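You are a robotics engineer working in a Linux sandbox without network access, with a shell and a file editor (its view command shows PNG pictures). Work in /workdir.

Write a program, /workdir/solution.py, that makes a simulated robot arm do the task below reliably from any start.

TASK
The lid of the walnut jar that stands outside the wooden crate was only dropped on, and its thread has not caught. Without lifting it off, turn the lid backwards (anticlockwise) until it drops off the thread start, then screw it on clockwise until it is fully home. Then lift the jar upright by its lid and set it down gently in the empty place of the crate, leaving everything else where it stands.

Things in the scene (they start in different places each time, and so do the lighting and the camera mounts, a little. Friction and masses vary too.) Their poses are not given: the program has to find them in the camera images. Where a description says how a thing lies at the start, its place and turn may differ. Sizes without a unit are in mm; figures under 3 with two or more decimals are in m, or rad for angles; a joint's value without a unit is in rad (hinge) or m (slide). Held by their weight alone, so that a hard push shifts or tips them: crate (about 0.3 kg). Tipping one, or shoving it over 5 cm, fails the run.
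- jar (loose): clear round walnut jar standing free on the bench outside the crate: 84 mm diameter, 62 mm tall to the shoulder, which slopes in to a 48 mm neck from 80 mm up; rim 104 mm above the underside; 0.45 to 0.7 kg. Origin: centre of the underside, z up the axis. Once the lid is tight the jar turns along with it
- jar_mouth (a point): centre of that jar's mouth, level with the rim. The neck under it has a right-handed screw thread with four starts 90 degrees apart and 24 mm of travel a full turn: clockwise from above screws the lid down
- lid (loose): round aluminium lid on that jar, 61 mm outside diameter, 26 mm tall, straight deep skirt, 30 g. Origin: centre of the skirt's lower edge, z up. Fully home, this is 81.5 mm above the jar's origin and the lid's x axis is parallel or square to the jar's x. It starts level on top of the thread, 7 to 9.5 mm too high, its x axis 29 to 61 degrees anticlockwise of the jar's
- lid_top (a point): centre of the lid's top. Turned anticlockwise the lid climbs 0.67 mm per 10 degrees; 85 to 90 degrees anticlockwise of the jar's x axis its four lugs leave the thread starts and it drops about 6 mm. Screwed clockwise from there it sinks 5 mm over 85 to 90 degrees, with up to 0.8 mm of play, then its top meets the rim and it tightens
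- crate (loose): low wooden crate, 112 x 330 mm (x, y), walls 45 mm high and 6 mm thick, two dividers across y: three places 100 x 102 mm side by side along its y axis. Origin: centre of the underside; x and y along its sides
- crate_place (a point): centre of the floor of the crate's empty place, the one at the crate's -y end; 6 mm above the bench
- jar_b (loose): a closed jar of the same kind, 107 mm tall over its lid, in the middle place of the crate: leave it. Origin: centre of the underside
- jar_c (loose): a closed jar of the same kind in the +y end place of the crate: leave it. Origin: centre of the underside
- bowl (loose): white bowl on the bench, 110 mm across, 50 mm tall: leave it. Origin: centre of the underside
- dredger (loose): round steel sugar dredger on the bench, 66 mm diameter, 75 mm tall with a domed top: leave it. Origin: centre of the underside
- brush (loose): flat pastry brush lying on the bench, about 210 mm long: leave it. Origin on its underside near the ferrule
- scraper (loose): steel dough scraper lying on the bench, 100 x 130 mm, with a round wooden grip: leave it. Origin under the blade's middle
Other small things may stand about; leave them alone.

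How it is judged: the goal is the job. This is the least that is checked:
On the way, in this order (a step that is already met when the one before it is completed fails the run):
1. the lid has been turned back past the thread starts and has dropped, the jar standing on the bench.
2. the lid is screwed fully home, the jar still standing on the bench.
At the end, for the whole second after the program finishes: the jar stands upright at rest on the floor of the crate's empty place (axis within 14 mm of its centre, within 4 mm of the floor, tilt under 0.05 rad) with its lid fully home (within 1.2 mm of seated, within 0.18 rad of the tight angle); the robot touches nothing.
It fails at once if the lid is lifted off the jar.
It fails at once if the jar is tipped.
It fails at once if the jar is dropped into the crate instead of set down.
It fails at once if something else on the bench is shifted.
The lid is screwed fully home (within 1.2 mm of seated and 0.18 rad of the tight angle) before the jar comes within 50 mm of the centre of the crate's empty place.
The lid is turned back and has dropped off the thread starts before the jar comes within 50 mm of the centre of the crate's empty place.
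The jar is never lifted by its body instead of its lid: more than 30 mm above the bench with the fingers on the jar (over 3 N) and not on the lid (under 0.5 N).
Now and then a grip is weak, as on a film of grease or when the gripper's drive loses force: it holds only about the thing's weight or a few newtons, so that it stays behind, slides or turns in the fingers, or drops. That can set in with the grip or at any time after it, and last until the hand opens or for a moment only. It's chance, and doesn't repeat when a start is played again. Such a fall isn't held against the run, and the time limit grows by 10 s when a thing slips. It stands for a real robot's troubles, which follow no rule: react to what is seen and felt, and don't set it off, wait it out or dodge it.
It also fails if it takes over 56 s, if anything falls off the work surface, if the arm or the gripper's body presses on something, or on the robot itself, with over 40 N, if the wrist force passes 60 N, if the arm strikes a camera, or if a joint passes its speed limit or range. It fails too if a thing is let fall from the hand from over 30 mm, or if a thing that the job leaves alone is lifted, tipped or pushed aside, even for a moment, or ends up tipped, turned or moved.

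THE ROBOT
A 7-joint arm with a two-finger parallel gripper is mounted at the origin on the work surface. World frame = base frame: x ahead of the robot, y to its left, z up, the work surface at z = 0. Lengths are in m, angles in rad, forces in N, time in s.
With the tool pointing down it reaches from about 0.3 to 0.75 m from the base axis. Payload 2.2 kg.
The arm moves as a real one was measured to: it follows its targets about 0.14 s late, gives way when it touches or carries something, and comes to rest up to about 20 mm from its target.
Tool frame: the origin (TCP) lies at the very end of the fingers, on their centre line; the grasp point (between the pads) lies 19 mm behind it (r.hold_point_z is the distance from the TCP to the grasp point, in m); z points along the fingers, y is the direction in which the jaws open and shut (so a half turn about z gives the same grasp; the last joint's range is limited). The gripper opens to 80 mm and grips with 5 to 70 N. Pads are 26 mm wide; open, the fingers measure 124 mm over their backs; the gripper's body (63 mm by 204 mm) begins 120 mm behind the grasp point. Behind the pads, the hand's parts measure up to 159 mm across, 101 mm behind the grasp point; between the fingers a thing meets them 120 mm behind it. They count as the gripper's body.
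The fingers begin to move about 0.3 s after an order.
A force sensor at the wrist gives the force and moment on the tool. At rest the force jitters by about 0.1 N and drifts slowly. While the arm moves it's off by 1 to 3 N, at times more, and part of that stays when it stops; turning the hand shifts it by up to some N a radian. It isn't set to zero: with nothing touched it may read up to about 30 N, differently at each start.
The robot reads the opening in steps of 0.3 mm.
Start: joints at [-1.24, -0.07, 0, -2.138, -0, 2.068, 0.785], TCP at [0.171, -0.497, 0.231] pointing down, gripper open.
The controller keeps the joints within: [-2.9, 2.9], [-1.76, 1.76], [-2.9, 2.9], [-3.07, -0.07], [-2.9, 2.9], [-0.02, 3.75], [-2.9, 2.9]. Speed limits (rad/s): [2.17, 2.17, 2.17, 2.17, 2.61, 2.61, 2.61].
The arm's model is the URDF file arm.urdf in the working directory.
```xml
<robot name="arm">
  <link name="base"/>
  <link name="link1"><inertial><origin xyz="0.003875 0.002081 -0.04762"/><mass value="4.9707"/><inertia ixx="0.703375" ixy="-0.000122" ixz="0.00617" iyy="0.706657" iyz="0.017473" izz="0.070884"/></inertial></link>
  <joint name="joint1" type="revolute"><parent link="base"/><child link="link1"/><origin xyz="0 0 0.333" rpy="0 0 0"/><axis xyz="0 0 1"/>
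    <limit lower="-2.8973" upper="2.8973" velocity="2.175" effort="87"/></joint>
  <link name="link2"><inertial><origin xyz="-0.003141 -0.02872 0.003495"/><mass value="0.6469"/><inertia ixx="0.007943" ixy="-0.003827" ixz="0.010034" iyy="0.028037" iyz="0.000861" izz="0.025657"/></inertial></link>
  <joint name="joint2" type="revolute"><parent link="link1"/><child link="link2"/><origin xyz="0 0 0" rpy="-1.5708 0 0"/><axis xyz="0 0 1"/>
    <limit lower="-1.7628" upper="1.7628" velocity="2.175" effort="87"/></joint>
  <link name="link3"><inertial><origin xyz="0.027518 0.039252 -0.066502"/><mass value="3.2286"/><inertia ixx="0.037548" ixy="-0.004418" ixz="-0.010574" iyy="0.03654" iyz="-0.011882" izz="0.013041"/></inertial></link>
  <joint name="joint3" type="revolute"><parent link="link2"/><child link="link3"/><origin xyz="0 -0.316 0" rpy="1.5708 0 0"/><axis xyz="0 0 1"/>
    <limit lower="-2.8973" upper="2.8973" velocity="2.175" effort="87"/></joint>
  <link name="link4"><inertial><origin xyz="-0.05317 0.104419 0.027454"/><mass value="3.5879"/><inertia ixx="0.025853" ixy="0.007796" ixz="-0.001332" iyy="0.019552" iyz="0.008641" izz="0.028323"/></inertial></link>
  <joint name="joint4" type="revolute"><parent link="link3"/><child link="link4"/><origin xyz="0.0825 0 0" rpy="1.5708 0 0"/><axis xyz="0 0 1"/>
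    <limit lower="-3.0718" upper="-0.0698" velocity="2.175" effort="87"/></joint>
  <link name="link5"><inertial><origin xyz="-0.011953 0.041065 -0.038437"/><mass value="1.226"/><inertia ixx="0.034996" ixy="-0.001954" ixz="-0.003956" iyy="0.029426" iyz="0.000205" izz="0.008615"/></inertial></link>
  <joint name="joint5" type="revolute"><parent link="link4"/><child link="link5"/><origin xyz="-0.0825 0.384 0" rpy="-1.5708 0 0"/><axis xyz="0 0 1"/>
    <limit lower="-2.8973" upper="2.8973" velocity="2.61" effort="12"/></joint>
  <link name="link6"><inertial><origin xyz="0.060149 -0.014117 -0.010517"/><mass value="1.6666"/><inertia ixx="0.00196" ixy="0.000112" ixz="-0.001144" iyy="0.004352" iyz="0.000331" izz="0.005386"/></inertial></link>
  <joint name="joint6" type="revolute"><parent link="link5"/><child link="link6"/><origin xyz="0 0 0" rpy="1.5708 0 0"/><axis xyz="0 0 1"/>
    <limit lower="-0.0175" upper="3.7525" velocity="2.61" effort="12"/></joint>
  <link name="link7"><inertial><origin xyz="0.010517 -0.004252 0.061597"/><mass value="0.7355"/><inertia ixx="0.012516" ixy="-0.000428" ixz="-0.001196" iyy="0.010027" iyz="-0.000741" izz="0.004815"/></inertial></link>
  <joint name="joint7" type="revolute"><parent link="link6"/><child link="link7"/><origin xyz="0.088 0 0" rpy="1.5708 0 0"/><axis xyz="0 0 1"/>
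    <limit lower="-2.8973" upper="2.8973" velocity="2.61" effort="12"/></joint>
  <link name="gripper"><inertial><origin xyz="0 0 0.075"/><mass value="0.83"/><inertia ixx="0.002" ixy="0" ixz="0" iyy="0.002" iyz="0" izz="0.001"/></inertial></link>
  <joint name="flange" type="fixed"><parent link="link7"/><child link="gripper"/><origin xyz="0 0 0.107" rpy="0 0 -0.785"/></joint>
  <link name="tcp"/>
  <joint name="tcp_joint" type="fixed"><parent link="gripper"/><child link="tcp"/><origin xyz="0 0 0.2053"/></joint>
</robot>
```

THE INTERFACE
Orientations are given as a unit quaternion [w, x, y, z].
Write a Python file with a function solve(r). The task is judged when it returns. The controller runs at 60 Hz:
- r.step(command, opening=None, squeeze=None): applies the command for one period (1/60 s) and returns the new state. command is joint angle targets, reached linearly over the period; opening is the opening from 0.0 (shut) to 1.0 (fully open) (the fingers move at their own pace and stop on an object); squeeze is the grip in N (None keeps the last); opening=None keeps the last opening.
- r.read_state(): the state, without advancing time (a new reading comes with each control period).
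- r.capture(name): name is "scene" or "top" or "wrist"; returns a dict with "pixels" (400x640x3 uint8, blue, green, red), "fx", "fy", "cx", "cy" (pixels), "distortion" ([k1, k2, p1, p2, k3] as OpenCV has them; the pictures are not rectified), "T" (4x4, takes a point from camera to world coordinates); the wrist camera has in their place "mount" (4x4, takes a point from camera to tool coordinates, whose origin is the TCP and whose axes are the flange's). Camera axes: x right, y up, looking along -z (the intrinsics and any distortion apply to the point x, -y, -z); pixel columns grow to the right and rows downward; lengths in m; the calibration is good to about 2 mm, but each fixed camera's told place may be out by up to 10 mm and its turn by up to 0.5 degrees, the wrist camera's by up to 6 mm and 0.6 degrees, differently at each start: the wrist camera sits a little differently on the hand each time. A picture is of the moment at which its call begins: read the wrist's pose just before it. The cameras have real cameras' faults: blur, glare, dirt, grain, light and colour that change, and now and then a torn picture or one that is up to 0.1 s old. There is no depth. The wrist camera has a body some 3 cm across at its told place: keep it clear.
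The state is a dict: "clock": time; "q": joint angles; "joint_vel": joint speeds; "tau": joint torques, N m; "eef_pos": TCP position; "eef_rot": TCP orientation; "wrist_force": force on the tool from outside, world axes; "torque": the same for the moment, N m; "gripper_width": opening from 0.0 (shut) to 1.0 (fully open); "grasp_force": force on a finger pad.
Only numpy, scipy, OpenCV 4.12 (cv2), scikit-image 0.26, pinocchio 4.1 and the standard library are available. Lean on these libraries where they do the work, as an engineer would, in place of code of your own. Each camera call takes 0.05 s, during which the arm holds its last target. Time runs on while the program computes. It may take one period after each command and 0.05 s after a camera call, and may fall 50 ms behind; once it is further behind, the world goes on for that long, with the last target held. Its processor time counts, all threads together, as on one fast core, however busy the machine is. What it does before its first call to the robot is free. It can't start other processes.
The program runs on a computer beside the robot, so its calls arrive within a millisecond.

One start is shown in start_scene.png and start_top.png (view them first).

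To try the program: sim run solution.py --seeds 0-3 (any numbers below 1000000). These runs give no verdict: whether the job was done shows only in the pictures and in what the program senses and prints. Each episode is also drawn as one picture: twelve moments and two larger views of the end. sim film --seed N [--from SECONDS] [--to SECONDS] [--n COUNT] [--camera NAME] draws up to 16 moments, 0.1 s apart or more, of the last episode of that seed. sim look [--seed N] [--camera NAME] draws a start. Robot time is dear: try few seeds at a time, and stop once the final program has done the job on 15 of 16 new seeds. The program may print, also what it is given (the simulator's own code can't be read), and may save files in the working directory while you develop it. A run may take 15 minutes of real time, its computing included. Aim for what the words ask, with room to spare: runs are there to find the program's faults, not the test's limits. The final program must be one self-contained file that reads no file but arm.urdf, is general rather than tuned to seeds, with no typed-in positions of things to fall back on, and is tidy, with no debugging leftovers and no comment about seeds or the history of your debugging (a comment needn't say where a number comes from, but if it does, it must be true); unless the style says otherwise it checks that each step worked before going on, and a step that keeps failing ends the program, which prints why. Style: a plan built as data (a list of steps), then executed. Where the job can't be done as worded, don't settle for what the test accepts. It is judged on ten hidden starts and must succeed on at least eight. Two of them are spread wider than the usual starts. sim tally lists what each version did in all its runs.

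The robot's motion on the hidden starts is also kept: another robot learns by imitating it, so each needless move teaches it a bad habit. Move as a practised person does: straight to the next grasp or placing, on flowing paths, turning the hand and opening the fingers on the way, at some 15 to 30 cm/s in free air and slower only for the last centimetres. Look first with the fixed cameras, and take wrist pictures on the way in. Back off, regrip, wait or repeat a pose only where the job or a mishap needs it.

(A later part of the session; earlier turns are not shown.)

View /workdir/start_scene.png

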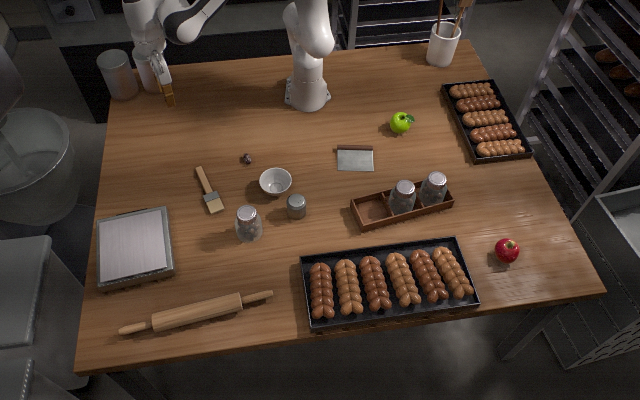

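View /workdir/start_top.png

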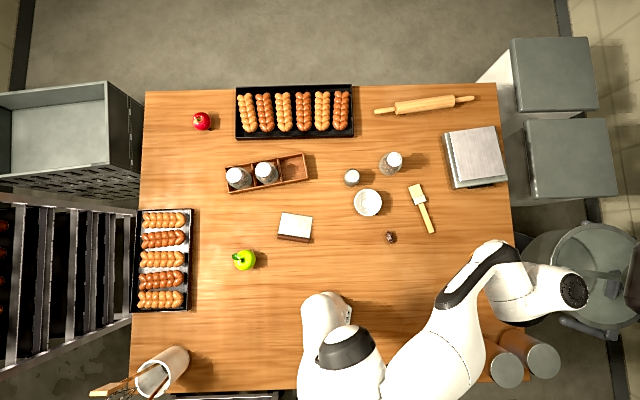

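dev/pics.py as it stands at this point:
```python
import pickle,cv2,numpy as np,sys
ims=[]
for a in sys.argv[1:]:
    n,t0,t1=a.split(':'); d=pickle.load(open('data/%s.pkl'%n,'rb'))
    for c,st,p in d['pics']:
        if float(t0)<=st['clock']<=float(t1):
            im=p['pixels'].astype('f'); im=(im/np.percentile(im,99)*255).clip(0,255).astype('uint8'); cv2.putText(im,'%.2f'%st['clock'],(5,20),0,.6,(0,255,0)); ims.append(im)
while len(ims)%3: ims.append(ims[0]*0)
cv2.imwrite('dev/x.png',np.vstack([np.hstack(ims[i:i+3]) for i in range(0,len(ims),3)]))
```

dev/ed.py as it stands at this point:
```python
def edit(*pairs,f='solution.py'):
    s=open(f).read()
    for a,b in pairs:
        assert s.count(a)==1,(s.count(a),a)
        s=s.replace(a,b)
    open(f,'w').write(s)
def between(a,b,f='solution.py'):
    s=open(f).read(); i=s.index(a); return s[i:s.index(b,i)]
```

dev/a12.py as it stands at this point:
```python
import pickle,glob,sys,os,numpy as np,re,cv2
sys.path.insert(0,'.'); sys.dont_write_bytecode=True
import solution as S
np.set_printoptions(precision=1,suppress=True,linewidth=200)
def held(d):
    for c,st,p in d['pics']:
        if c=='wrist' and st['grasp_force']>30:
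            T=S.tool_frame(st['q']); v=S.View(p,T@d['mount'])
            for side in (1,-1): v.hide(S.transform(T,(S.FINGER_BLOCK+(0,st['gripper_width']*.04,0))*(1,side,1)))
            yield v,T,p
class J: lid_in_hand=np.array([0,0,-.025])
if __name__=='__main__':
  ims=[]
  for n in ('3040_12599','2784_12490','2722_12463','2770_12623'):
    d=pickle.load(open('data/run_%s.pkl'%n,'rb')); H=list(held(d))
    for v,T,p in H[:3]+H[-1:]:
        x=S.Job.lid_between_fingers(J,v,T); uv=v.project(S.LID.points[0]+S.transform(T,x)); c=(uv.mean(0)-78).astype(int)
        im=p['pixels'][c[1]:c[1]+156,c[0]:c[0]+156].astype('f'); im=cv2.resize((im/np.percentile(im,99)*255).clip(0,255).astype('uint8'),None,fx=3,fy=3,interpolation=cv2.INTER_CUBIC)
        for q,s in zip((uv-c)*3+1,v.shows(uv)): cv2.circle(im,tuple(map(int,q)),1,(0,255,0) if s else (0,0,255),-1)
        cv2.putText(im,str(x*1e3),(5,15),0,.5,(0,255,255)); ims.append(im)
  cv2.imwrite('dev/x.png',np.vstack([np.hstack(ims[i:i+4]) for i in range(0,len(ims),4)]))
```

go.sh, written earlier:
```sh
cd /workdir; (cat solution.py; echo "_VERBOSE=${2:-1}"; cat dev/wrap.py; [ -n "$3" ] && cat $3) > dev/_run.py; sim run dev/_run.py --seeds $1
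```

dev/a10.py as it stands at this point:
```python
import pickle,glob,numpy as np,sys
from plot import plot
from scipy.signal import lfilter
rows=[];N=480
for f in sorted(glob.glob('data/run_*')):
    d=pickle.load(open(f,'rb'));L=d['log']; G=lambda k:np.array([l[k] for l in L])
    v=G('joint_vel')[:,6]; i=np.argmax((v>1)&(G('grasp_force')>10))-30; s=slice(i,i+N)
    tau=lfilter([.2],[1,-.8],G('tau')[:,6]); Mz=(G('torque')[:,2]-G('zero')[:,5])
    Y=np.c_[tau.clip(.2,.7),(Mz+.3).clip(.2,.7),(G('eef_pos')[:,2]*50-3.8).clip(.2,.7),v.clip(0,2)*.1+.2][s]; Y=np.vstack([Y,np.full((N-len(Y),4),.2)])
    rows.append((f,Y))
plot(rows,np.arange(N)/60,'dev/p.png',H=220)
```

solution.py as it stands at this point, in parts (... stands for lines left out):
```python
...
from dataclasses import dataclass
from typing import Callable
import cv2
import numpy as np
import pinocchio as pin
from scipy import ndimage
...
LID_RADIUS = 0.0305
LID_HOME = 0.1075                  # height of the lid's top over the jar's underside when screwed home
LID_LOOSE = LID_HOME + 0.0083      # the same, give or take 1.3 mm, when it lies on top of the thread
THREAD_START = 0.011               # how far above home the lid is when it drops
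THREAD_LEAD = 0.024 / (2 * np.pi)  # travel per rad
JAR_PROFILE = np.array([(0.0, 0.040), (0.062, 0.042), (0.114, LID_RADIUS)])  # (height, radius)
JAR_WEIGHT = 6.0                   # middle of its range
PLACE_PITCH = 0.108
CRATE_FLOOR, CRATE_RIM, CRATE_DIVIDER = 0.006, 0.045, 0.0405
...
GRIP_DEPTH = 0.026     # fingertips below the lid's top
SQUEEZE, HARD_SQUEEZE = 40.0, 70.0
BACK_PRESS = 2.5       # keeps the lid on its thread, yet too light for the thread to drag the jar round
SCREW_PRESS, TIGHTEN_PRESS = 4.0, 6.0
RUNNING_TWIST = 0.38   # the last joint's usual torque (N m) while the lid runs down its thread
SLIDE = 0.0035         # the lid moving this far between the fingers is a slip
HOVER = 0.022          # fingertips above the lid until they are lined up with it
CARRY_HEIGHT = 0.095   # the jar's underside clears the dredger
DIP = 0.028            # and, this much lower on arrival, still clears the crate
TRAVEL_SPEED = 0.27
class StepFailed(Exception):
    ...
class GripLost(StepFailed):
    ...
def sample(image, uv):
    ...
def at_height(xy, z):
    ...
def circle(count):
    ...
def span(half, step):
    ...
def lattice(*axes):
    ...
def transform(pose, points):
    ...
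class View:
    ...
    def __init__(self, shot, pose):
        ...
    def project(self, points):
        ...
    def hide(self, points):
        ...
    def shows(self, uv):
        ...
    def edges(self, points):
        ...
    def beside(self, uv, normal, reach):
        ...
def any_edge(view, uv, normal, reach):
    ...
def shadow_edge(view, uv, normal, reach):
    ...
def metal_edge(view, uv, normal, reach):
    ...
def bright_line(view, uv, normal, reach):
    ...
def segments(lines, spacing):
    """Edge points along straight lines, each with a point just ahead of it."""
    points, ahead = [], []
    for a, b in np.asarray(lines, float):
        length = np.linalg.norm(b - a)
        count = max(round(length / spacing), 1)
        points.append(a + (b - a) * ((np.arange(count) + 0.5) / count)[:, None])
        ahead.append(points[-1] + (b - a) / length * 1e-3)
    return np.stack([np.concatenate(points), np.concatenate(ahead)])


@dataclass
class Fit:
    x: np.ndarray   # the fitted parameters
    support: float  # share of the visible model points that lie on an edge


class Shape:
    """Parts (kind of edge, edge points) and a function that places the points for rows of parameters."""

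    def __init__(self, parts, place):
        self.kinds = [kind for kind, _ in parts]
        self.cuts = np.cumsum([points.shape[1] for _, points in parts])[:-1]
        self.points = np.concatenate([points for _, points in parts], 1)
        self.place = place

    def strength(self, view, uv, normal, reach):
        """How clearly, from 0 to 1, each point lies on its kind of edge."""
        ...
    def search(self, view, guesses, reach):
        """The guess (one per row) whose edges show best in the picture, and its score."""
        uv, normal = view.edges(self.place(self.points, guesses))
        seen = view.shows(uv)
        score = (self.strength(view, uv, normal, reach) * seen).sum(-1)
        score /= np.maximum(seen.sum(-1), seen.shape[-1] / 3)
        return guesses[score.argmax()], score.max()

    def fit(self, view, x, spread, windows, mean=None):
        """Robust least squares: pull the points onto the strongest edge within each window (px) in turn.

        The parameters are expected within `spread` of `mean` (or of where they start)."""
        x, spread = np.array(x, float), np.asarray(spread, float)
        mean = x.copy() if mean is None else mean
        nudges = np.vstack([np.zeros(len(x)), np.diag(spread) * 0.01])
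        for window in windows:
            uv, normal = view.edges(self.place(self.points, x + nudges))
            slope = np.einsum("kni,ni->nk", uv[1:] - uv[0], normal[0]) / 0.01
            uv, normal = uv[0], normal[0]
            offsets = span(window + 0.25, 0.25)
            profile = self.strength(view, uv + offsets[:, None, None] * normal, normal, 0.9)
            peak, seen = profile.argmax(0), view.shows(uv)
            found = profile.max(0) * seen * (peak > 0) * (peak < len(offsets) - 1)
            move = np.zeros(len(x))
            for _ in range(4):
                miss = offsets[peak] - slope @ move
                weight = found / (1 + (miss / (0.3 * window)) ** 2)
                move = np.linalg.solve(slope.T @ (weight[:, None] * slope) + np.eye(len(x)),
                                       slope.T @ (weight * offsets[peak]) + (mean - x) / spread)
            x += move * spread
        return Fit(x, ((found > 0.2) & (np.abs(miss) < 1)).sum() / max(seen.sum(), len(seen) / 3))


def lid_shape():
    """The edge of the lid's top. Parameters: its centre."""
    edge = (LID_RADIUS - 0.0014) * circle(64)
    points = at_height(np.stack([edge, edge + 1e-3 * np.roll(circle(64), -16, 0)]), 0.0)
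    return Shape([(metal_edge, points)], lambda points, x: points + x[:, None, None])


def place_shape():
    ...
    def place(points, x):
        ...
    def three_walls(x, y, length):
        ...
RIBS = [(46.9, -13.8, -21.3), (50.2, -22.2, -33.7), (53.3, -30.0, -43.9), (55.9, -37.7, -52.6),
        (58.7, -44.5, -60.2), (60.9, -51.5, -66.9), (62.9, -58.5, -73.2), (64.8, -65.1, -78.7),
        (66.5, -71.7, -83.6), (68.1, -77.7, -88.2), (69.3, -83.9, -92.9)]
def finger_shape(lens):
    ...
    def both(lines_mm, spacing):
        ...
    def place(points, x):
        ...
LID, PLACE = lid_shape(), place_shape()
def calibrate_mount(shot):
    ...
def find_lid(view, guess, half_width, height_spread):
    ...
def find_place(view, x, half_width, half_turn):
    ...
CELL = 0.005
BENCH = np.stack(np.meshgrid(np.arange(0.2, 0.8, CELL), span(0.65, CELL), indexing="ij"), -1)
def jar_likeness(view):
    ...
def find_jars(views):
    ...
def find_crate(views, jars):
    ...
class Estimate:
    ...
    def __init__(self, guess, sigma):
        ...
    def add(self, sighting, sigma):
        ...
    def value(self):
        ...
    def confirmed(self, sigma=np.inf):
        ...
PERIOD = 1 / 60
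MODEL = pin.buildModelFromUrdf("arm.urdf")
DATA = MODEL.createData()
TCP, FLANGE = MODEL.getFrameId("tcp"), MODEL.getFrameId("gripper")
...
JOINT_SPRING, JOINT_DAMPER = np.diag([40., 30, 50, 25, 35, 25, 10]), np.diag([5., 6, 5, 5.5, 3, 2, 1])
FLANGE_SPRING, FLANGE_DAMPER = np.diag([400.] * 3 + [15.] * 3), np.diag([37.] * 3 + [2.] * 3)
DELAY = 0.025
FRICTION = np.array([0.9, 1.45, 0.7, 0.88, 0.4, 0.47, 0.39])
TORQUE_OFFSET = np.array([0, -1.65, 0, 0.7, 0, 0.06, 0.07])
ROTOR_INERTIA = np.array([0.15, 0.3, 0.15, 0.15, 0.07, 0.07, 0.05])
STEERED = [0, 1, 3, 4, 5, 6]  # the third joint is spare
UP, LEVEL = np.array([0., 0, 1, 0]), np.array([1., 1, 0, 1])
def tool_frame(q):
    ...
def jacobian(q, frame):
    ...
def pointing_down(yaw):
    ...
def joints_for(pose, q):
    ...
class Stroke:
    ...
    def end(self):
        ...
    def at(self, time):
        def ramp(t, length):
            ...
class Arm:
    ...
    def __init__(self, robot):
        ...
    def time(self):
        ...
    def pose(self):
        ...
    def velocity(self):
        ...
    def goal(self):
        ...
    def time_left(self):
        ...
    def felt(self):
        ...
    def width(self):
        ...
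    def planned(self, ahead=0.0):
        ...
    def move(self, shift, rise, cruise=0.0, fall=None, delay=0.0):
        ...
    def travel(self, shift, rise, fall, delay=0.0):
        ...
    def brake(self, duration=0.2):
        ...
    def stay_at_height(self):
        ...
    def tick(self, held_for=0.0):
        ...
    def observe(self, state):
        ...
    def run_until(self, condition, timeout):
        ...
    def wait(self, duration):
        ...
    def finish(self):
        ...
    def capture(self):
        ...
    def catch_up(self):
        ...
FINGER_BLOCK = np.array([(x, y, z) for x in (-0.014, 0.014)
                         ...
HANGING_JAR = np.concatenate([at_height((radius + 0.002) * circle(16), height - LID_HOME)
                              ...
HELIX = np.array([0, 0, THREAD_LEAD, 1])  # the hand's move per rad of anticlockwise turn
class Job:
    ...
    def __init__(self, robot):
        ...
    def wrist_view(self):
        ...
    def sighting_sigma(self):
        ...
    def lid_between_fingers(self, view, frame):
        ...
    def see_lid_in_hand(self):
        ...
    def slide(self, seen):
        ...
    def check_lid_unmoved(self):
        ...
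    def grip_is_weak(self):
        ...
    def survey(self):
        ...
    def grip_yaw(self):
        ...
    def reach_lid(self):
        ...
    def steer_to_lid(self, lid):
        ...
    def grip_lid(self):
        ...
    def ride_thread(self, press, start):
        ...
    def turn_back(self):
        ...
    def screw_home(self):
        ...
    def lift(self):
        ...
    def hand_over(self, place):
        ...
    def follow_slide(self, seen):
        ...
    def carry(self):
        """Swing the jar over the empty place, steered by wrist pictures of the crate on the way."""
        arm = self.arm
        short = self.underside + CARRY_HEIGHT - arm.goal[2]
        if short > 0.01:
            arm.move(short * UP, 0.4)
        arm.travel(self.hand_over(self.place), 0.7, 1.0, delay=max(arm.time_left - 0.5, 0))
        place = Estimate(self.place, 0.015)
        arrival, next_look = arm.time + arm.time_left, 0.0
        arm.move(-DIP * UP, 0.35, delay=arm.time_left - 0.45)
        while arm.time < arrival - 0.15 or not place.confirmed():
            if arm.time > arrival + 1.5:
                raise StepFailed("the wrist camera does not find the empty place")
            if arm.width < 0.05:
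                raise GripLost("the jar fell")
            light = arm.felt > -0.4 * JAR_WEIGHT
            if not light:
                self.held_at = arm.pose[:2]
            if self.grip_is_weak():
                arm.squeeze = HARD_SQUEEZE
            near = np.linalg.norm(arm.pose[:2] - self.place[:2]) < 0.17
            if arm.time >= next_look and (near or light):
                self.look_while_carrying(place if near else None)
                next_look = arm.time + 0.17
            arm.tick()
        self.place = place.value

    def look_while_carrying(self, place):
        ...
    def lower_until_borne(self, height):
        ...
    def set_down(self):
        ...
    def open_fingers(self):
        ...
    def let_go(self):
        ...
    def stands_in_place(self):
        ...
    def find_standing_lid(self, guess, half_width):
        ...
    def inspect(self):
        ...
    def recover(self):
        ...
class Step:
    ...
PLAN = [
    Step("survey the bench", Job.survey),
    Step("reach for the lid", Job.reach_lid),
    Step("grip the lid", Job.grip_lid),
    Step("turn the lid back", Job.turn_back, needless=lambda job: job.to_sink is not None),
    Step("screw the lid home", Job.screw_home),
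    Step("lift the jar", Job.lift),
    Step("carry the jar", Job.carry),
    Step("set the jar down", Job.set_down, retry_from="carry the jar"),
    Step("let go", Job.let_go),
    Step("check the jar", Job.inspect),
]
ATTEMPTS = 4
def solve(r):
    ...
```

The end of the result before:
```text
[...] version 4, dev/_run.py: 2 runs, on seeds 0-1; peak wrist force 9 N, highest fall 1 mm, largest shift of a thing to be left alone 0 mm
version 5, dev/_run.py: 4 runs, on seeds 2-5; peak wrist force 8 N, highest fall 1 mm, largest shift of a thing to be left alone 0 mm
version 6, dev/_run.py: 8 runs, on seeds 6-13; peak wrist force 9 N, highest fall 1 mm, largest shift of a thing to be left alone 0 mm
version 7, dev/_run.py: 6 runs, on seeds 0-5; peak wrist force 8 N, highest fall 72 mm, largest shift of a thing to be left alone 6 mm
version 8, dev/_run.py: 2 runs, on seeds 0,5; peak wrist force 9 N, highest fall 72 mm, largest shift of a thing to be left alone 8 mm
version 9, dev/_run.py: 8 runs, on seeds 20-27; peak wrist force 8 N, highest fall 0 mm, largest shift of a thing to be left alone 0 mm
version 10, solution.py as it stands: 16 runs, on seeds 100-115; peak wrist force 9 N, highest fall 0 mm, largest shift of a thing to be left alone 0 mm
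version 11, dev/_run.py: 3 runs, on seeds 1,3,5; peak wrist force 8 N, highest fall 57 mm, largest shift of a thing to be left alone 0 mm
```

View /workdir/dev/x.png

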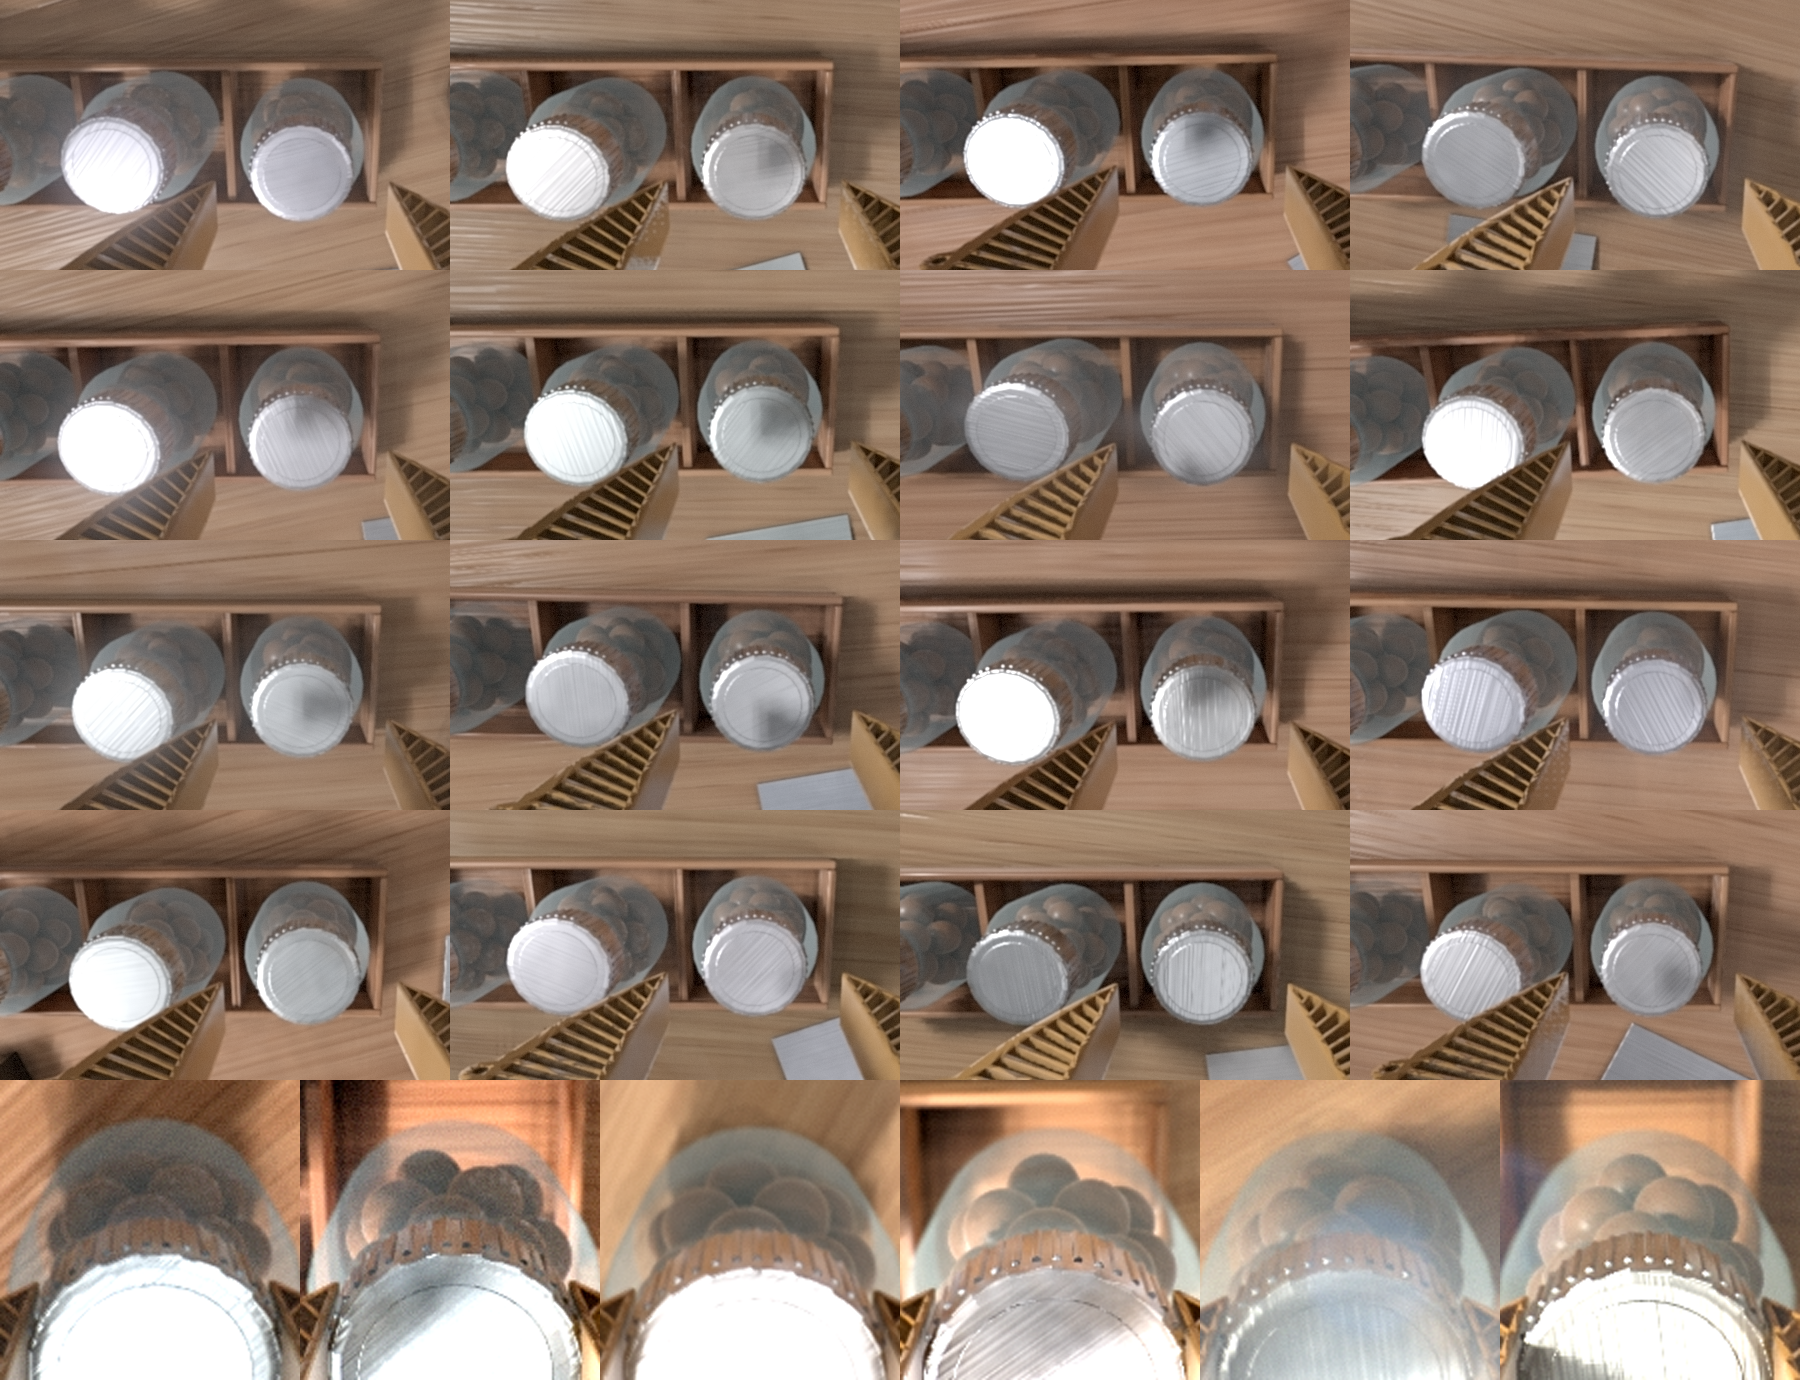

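```bash
cd /workdir; python3 -c "
import pickle
print('\n'.join(e[:130] for e in pickle.load(open('data/run_2757_12162.pkl','rb'))['ev'] if 7.9<float(e.split()[0])<11.2))"; python3 dev/pics.py run_2757_12162:8:10.6
```

View /workdir/dev/x.png

```text
8.07    fit lid [ 648.3 -230.9  106.1] 0.89 v [ 0.1 -0.7  1.9]
8.12    slide [0.3] [-0.3  0.   0.8]
8.12 == screw_home lid [ 648.3 -230.9  106.1] inhand [ -0.7   0.1 -24.3] place [594.8 221.7 272.2] z [82.7] yaw -37 tosink [0.5]
8.43   FAILED lift the jar stays behind
8.43 == lift lid [ 648.3 -230.9  106.1] inhand [ -0.7   0.1 -24.3] place [594.8 221.7 272.2] z [93.3] yaw -37 tosink [0.5]
9.14    fit lid [ 594.7 -177.4  119.8] 1.00 v [ 0.5 -1.  -0.7]
9.42    fit lid [ 595.6 -178.2  121.3] 1.00 v [ 0.8  3.  -0.1]
9.47 == recover lid [ 595.6 -178.2  121.3] inhand [ -0.7   0.1 -24.3] place [594.8 221.7 272.2] z [96.4] yaw -37 tosink [0.5]
9.48    fit lid [ 596.2 -178.8  122.4] 1.00 v [-0.1  0.  -0.5]
9.75    fit lid [ 593.2 -176.   125. ] 0.75 v [  4.9  -3.1 143.4]
10.02    fit lid [ 574.8 -169.7  121.9] 0.31 v [-6.8  1.5 26.7]
10.28    fit lid [ 571.4 -167.6  122.7] 0.29 v [-49.8  50.   -3.3]
10.55    fit lid [ 573.2 -155.9  121.9] 0.29 v [-51.7  52.5  -1. ]
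10.82    fit lid [ 568.8 -146.2  121.6] 0.07 v [-51.2  49.8   1. ]
11.08    fit lid [ 573.  -207.6  121.9] 0.22 v [-40.4  37.5  -0.7]
```

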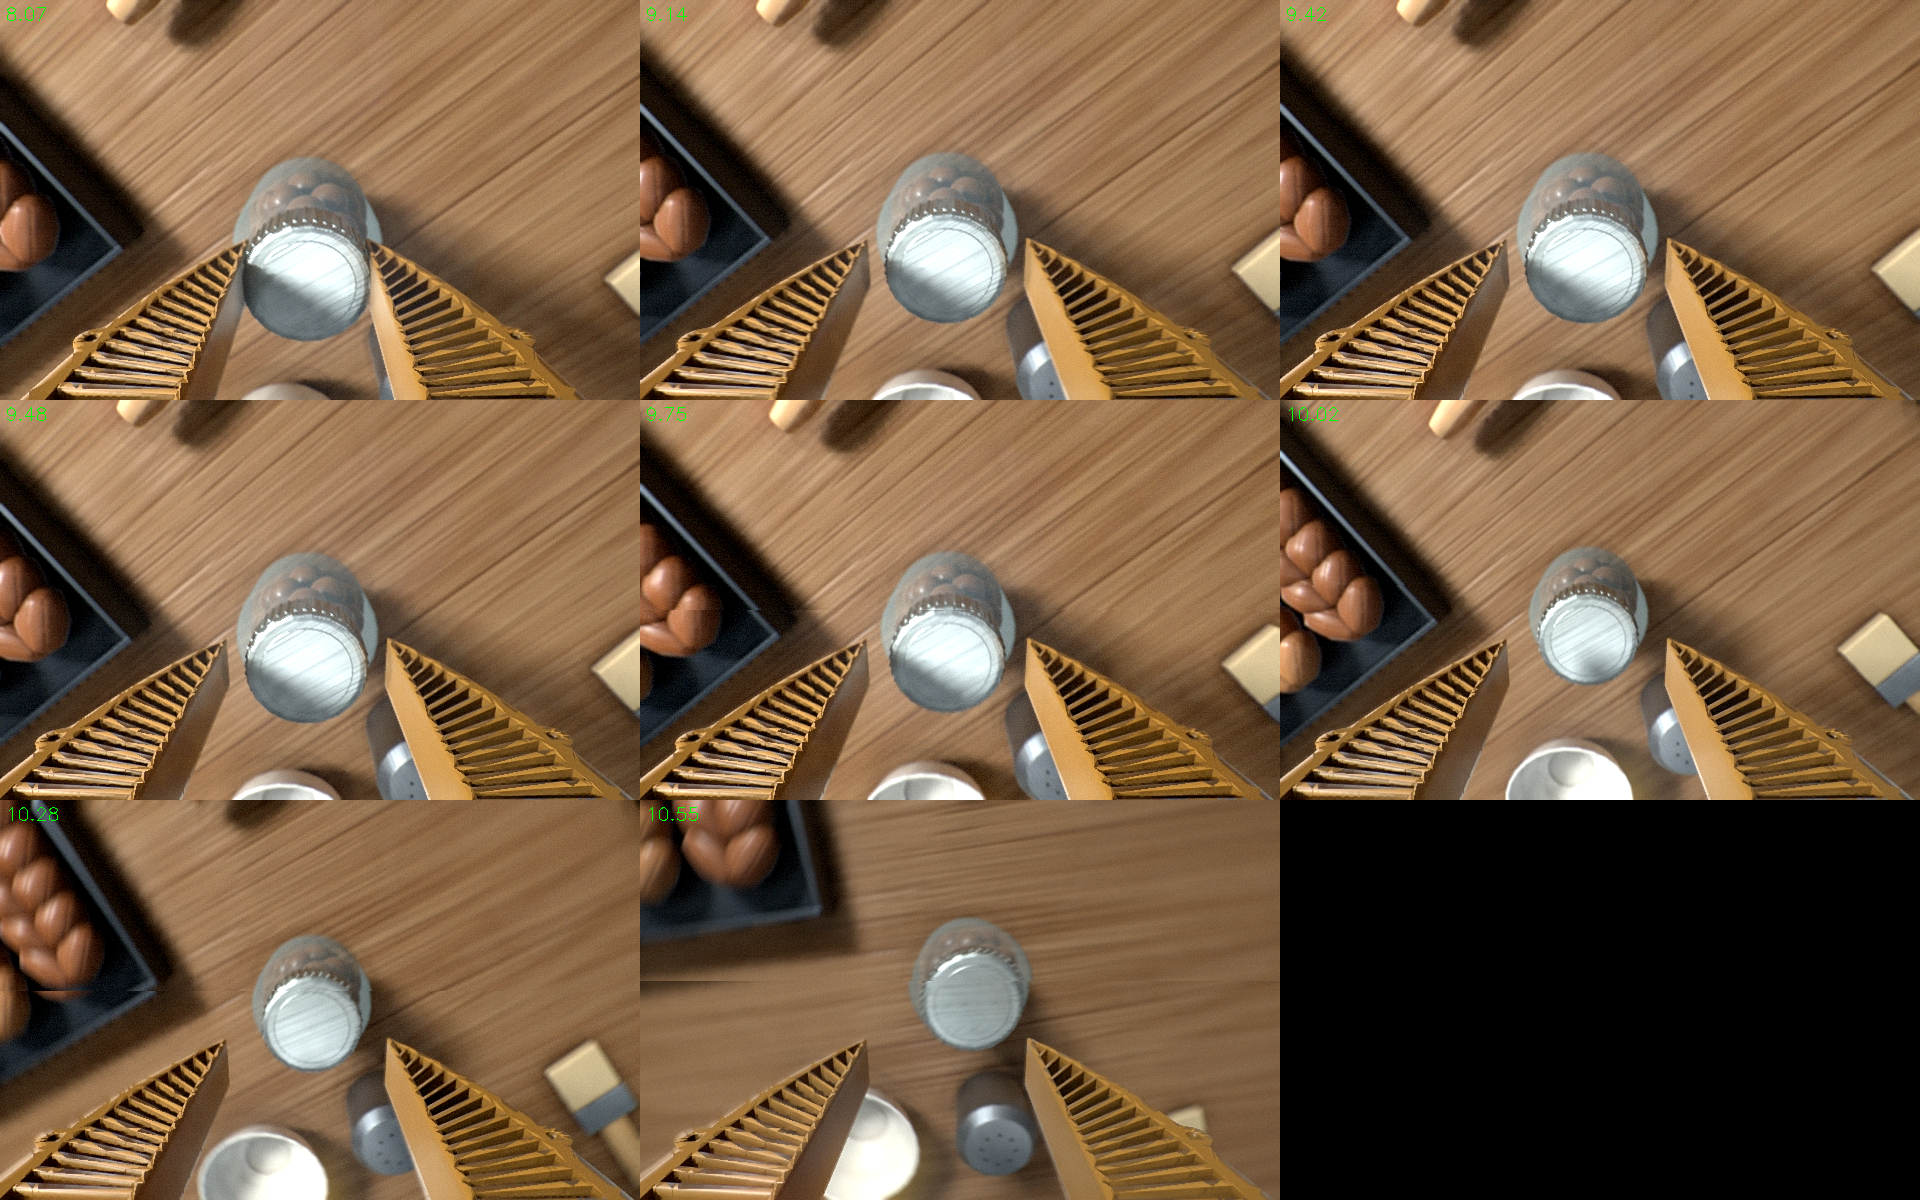

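```bash
cd /workdir; python3 -B - <<'E'
import sys; sys.path.insert(0,'dev')
from ed import *
edit(
('''    """Parts (kind of edge, edge points) and a function that places the points for rows of parameters."""

    def __init__(self, parts, place):''','''    """Parts (kind of edge, edge points) and a function that places the points for rows of parameters.

    A match is marked down if less than the share `in_view` of the points can be seen."""

    def __init__(self, parts, place, in_view=0.35):'''),
("        self.place = place\n\n    def strength","        self.place = place\n        self.fewest = in_view * self.points.shape[1]\n\n    def strength"),
("seen.shape[-1] / 3)","self.fewest)"),("len(seen) / 3))","self.fewest))"),
("lambda points, x: points + x[:, None, None])","lambda points, x: points + x[:, None, None], in_view=0.72)"),
)
E
cat > dev/a15.py <<'E'
from a12 import *
bad=n=0; sup=[]; hs=[]
for f in sorted(glob.glob('data/run_*')):
    d=pickle.load(open(f,'rb')); h=list(held(d)); X=[S.Job.lid_between_fingers(J,v,T) for v,T,_ in h]; hs+=[x is None for x in X[:4]]; g=S.transform(h[0][1],X[0])
    rng=np.random.default_rng(0); t_lift=[float(e.split()[0]) for e in d['ev'] if '== lift' in e][0]
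    for c,st,p in d['pics'][3:]:
        if st['gripper_width']<.97 or np.abs(st['joint_vel']).max()>.45 or (st['clock']>t_lift and '2757' not in f) or np.linalg.norm(st['eef_pos'][:2]-g[:2])>.03: continue
        T=S.tool_frame(st['q']); v=S.View(p,T@d['mount'])
        for side in (1,-1): v.hide(S.transform(T,(S.FINGER_BLOCK+(0,.04,0))*(1,side,1)))
        F=S.find_lid(v,np.r_[g[:2]+rng.uniform(-.03,.03,2),.1105 if st['clock']>7 else .115],.075,.01); n+=1; sup.append(F.support)
        if np.linalg.norm(F.x[:2]-g[:2])>.008: bad+=1; print(f,st['clock'],(F.x-g)*1e3,F.support)
print('wide searches',n,'wrong',bad,'support',np.percentile(sup,[0,10,50])*100,'in-hand misses',sum(hs),len(hs))
E
python3 dev/a15.py
cat > dev/cases.txt <<'E'
{2757:('screw_home',1.95,9,True), 2770:('lift',0.0,9,True), 2932:('carry',0.35,0.5,False), 3055:('set_down',0.1,0.6,False)}
E
bash dev/go.sh 1-4 0 dev/inject.py | grep -v "FAILED\|run_\|drawn"
```

```text
wide searches 79 wrong 0 support [54.7 70.  81.2] in-hand misses 0 87
seed 1: ran (17.87 s, 0.32 s of it while the program computed)
  peaks (forces smoothed over 0.04 s; joint_speed as a share of its limit): {'wrist_N': 7.26, 'joint_speed': 0.46}
  printed:
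    8.4 s, lift the jar: the jar stays behind
    Done after 16.5 s: the jar stands in the crate, its lid screwed home.
    16.51 == inspect lid [598.  225.8 115. ] inhand [ -0.1   0.2 -24.4] place [597.9 225.9 299.2] z [158.1] yaw 16 tosink [0.6]
seed 2: ran (18.0 s, 0.37 s of it while the program computed)
  peaks (forces smoothed over 0.04 s; joint_speed as a share of its limit): {'wrist_N': 7.63, 'joint_speed': 0.46}
  printed:
    8.5 s, carry the jar: the jar fell
    Done after 16.6 s: the jar stands in the crate, its lid screwed home.
    16.64 == inspect lid [570.1 158.7 113.9] inhand [  0.6   0.1 -24.9] place [ 570.4  159.6 -240.8] z [158.1] yaw -13 tosink [0.3]
seed 3: ran (16.52 s, 0.52 s of it while the program computed)
  peaks (forces smoothed over 0.04 s; joint_speed as a share of its limit): {'wrist_N': 7.91, 'joint_speed': 0.46}
  printed:
    4.0 s, turn the lid back: the grip went weak
    12.7 s, set the jar down: the lid is no longer between the fingers
    Done after 15.2 s: the jar stands in the crate, its lid screwed home.
    15.22 == inspect lid [509.8 162.3 113.7] inhand [ -0.7  -0.3 -26. ] place [516.2 157.2  68.5] z [158.2] yaw 3 tosink [0.5]
seed 4: ran (14.64 s, 0.66 s of it while the program computed)
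  peaks (forces smoothed over 0.04 s; joint_speed as a share of its limit): {'wrist_N': 7.93, 'joint_speed': 0.46}
  printed:
    9.5 s, carry the jar: the jar fell
    Giving up: the jar is not to be seen standing upright.
4 run
```

```bash
cd /workdir; python3 -c "
import pickle
print('\n'.join(e[:130] for e in pickle.load(open('data/run_2932_12383.pkl','rb'))['ev'] if 8.5<float(e.split()[0])<11.8))"; python3 dev/pics.py run_2932_12383:9:11.4
```

View /workdir/dev/x.png

```text
8.64    fit lid [ 649.6 -183.8  121. ] 0.98 v [  8.4  -2.2 123.3]
8.69    slide [-0.7] [ 0.3  0.2 -1.2]
8.69 == lift lid [ 650.1 -184.3  108. ] inhand [ -0.7  -0.4 -24.3] place [ 504.   299.3 -304.3] z [102.2] yaw -59 tosink [0.2]
9.47    fit lid [ 638.7 -134.8  192.5] 0.38 v [-49.6 231.2  49.5]
9.53   FAILED carry the jar fell
9.53 == carry lid [ 650.1 -184.3  108. ] inhand [ -0.7  -0.4 -24.3] place [ 504.   299.3 -304.3] z [181.1] yaw -54 tosink [0.2]
10.78    fit lid [ 622.1 -204.   111.2] 0.33 v [ 1.2  0.3 -0.2]
10.94    fit lid [ 623.5 -201.6  115.9] 0.31 v [ 0.3 -1.   0.1]
11.12    fit lid [ 633.3 -186.   105.9] 0.23 v [ 0.8 -1.5  0.5]
11.38    fit lid [ 623.2 -202.5  114.9] 0.31 v [ 0.   1.1 -0.4]
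11.55    fit lid [ 633.3 -186.1  106.2] 0.28 v [-1.5 -0.1 -1.7]
11.78    fit lid [ 623.7 -201.8  116.8] 0.34 v [-1.2 -0.1 -1.1]
```

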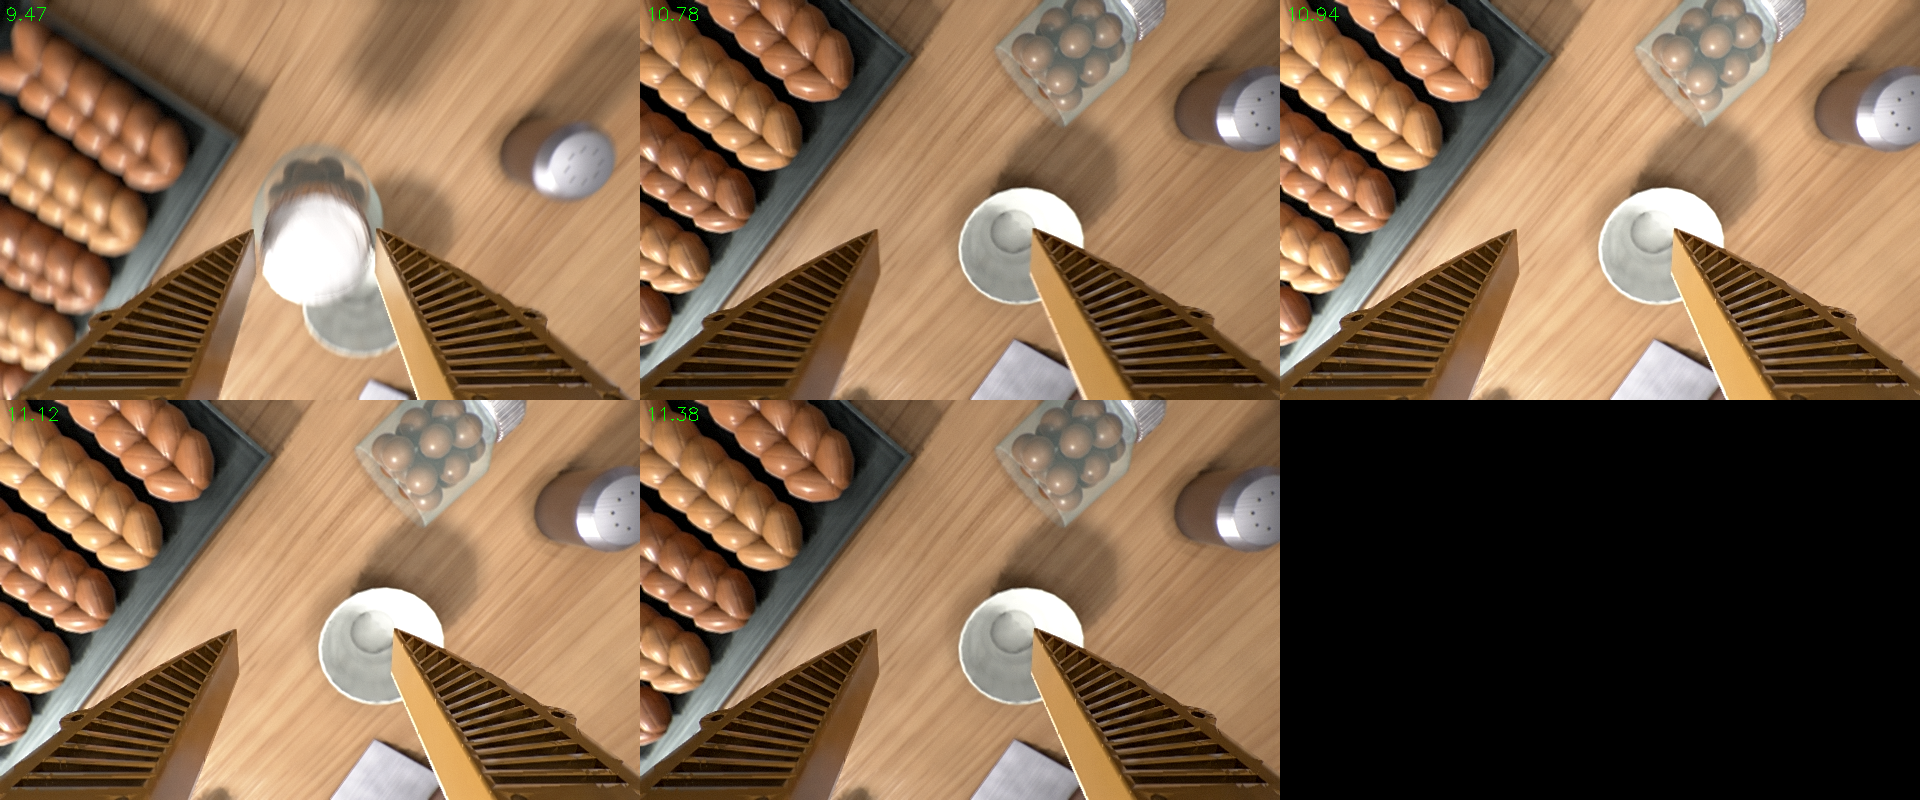

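```bash
cd /workdir; sim run solution.py --seeds 200-207 | grep -v "drawn\|printed"; sim run solution.py --seeds 208-215 | grep -v "drawn\|printed"; sim tally | tail -2; python3 - <<'E'
import cv2,glob,numpy as np
ims=[cv2.imread(glob.glob('pics/film_*_%d.png'%s)[0])[760:1030,0:450] for s in range(200,216)]
cv2.imwrite('dev/x.png',np.vstack([np.hstack(ims[i:i+4]) for i in range(0,16,4)]))
E
rm -rf __pycache__
```

View /workdir/dev/x.png

```text
seed 200: ran (15.17 s, 0.7 s of it while the program computed)
  peaks (forces smoothed over 0.04 s; joint_speed as a share of its limit): {'wrist_N': 8.41, 'joint_speed': 0.46}
    Done after 13.9 s: the jar stands in the crate, its lid screwed home.
seed 201: ran (18.51 s, 0.56 s of it while the program computed)
  peaks (forces smoothed over 0.04 s; joint_speed as a share of its limit): {'wrist_N': 7.28, 'joint_speed': 0.46}
    7.9 s, lift the jar: the grip went weak
    9.7 s, screw the lid home: the grip went weak
    Done after 17.2 s: the jar stands in the crate, its lid screwed home.
seed 202: ran (14.22 s, 0.52 s of it while the program computed)
  peaks (forces smoothed over 0.04 s; joint_speed as a share of its limit): {'wrist_N': 7.61, 'joint_speed': 0.46}
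    Done after 12.9 s: the jar stands in the crate, its lid screwed home.
seed 203: ran (15.11 s, 0.46 s of it while the program computed)
  peaks (forces smoothed over 0.04 s; joint_speed as a share of its limit): {'wrist_N': 8.07, 'joint_speed': 0.46}
    Done after 13.8 s: the jar stands in the crate, its lid screwed home.
seed 204: ran (14.36 s, 0.24 s of it while the program computed)
  peaks (forces smoothed over 0.04 s; joint_speed as a share of its limit): {'wrist_N': 7.48, 'joint_speed': 0.46}
    Done after 13.1 s: the jar stands in the crate, its lid screwed home.
seed 205: ran (14.98 s, 0.17 s of it while the program computed)
  peaks (forces smoothed over 0.04 s; joint_speed as a share of its limit): {'wrist_N': 7.81, 'joint_speed': 0.46}
    Done after 13.7 s: the jar stands in the crate, its lid screwed home.
seed 206: ran (15.07 s, 0.53 s of it while the program computed)
  peaks (forces smoothed over 0.04 s; joint_speed as a share of its limit): {'wrist_N': 8.37, 'joint_speed': 0.46}
    Done after 13.8 s: the jar stands in the crate, its lid screwed home.
seed 207: ran (14.23 s, 0.32 s of it while the program computed)
  peaks (forces smoothed over 0.04 s; joint_speed as a share of its limit): {'wrist_N': 6.9, 'joint_speed': 0.46}
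    Done after 12.9 s: the jar stands in the crate, its lid screwed home.
8 run
seed 208: ran (14.23 s, 0.25 s of it while the program computed)
  peaks (forces smoothed over 0.04 s; joint_speed as a share of its limit): {'wrist_N': 7.65, 'joint_speed': 0.46}
    Done after 12.9 s: the jar stands in the crate, its lid screwed home.
seed 209: ran (14.81 s, 0.28 s of it while the program computed)
  peaks (forces smoothed over 0.04 s; joint_speed as a share of its limit): {'wrist_N': 7.07, 'joint_speed': 0.46}
    Done after 13.5 s: the jar stands in the crate, its lid screwed home.
seed 210: ran (14.43 s, 0.28 s of it while the program computed)
  peaks (forces smoothed over 0.04 s; joint_speed as a share of its limit): {'wrist_N': 7.92, 'joint_speed': 0.46}
    Done after 13.1 s: the jar stands in the crate, its lid screwed home.
seed 211: ran (14.18 s, 0.25 s of it while the program computed)
  peaks (forces smoothed over 0.04 s; joint_speed as a share of its limit): {'wrist_N': 8.75, 'joint_speed': 0.46}
    Done after 12.9 s: the jar stands in the crate, its lid screwed home.
seed 212: ran (14.32 s, 0.22 s of it while the program computed)
  peaks (forces smoothed over 0.04 s; joint_speed as a share of its limit): {'wrist_N': 6.84, 'joint_speed': 0.46}
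    Done after 13.0 s: the jar stands in the crate, its lid screwed home.
seed 213: ran (15.24 s, 0.42 s of it while the program computed)
  peaks (forces smoothed over 0.04 s; joint_speed as a share of its limit): {'wrist_N': 7.82, 'joint_speed': 0.46}
    Done after 13.9 s: the jar stands in the crate, its lid screwed home.
seed 214: ran (14.74 s, 0.31 s of it while the program computed)
  peaks (forces smoothed over 0.04 s; joint_speed as a share of its limit): {'wrist_N': 6.74, 'joint_speed': 0.46}
    Done after 13.4 s: the jar stands in the crate, its lid screwed home.
seed 215: ran (14.73 s, 0.37 s of it while the program computed)
  peaks (forces smoothed over 0.04 s; joint_speed as a share of its limit): {'wrist_N': 8.01, 'joint_speed': 0.46}
    Done after 13.4 s: the jar stands in the crate, its lid screwed home.
8 run
version 12, dev/_run.py: 4 runs, on seeds 1-4; peak wrist force 8 N, highest fall 58 mm, largest shift of a thing to be left alone 1 mm
version 13, solution.py as it stands: 16 runs, on seeds 200-215; peak wrist force 9 N, highest fall 0 mm, largest shift of a thing to be left alone 0 mm
```

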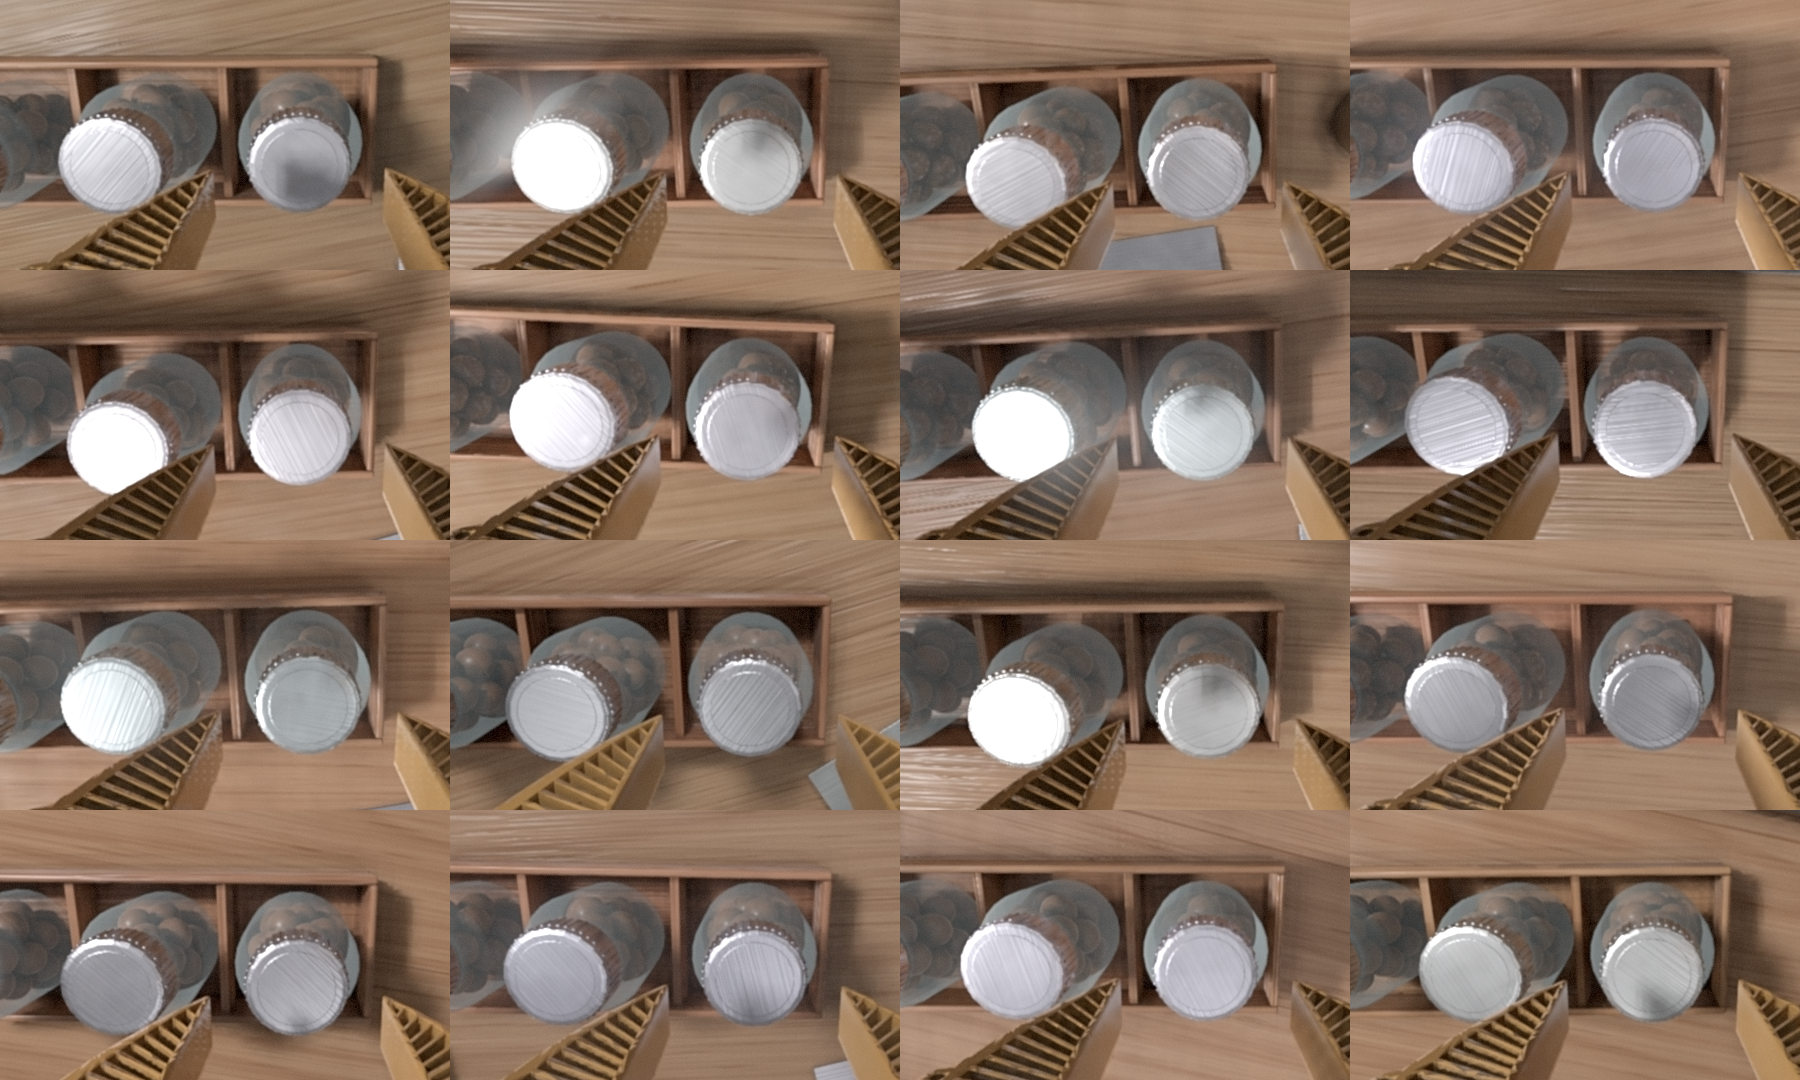

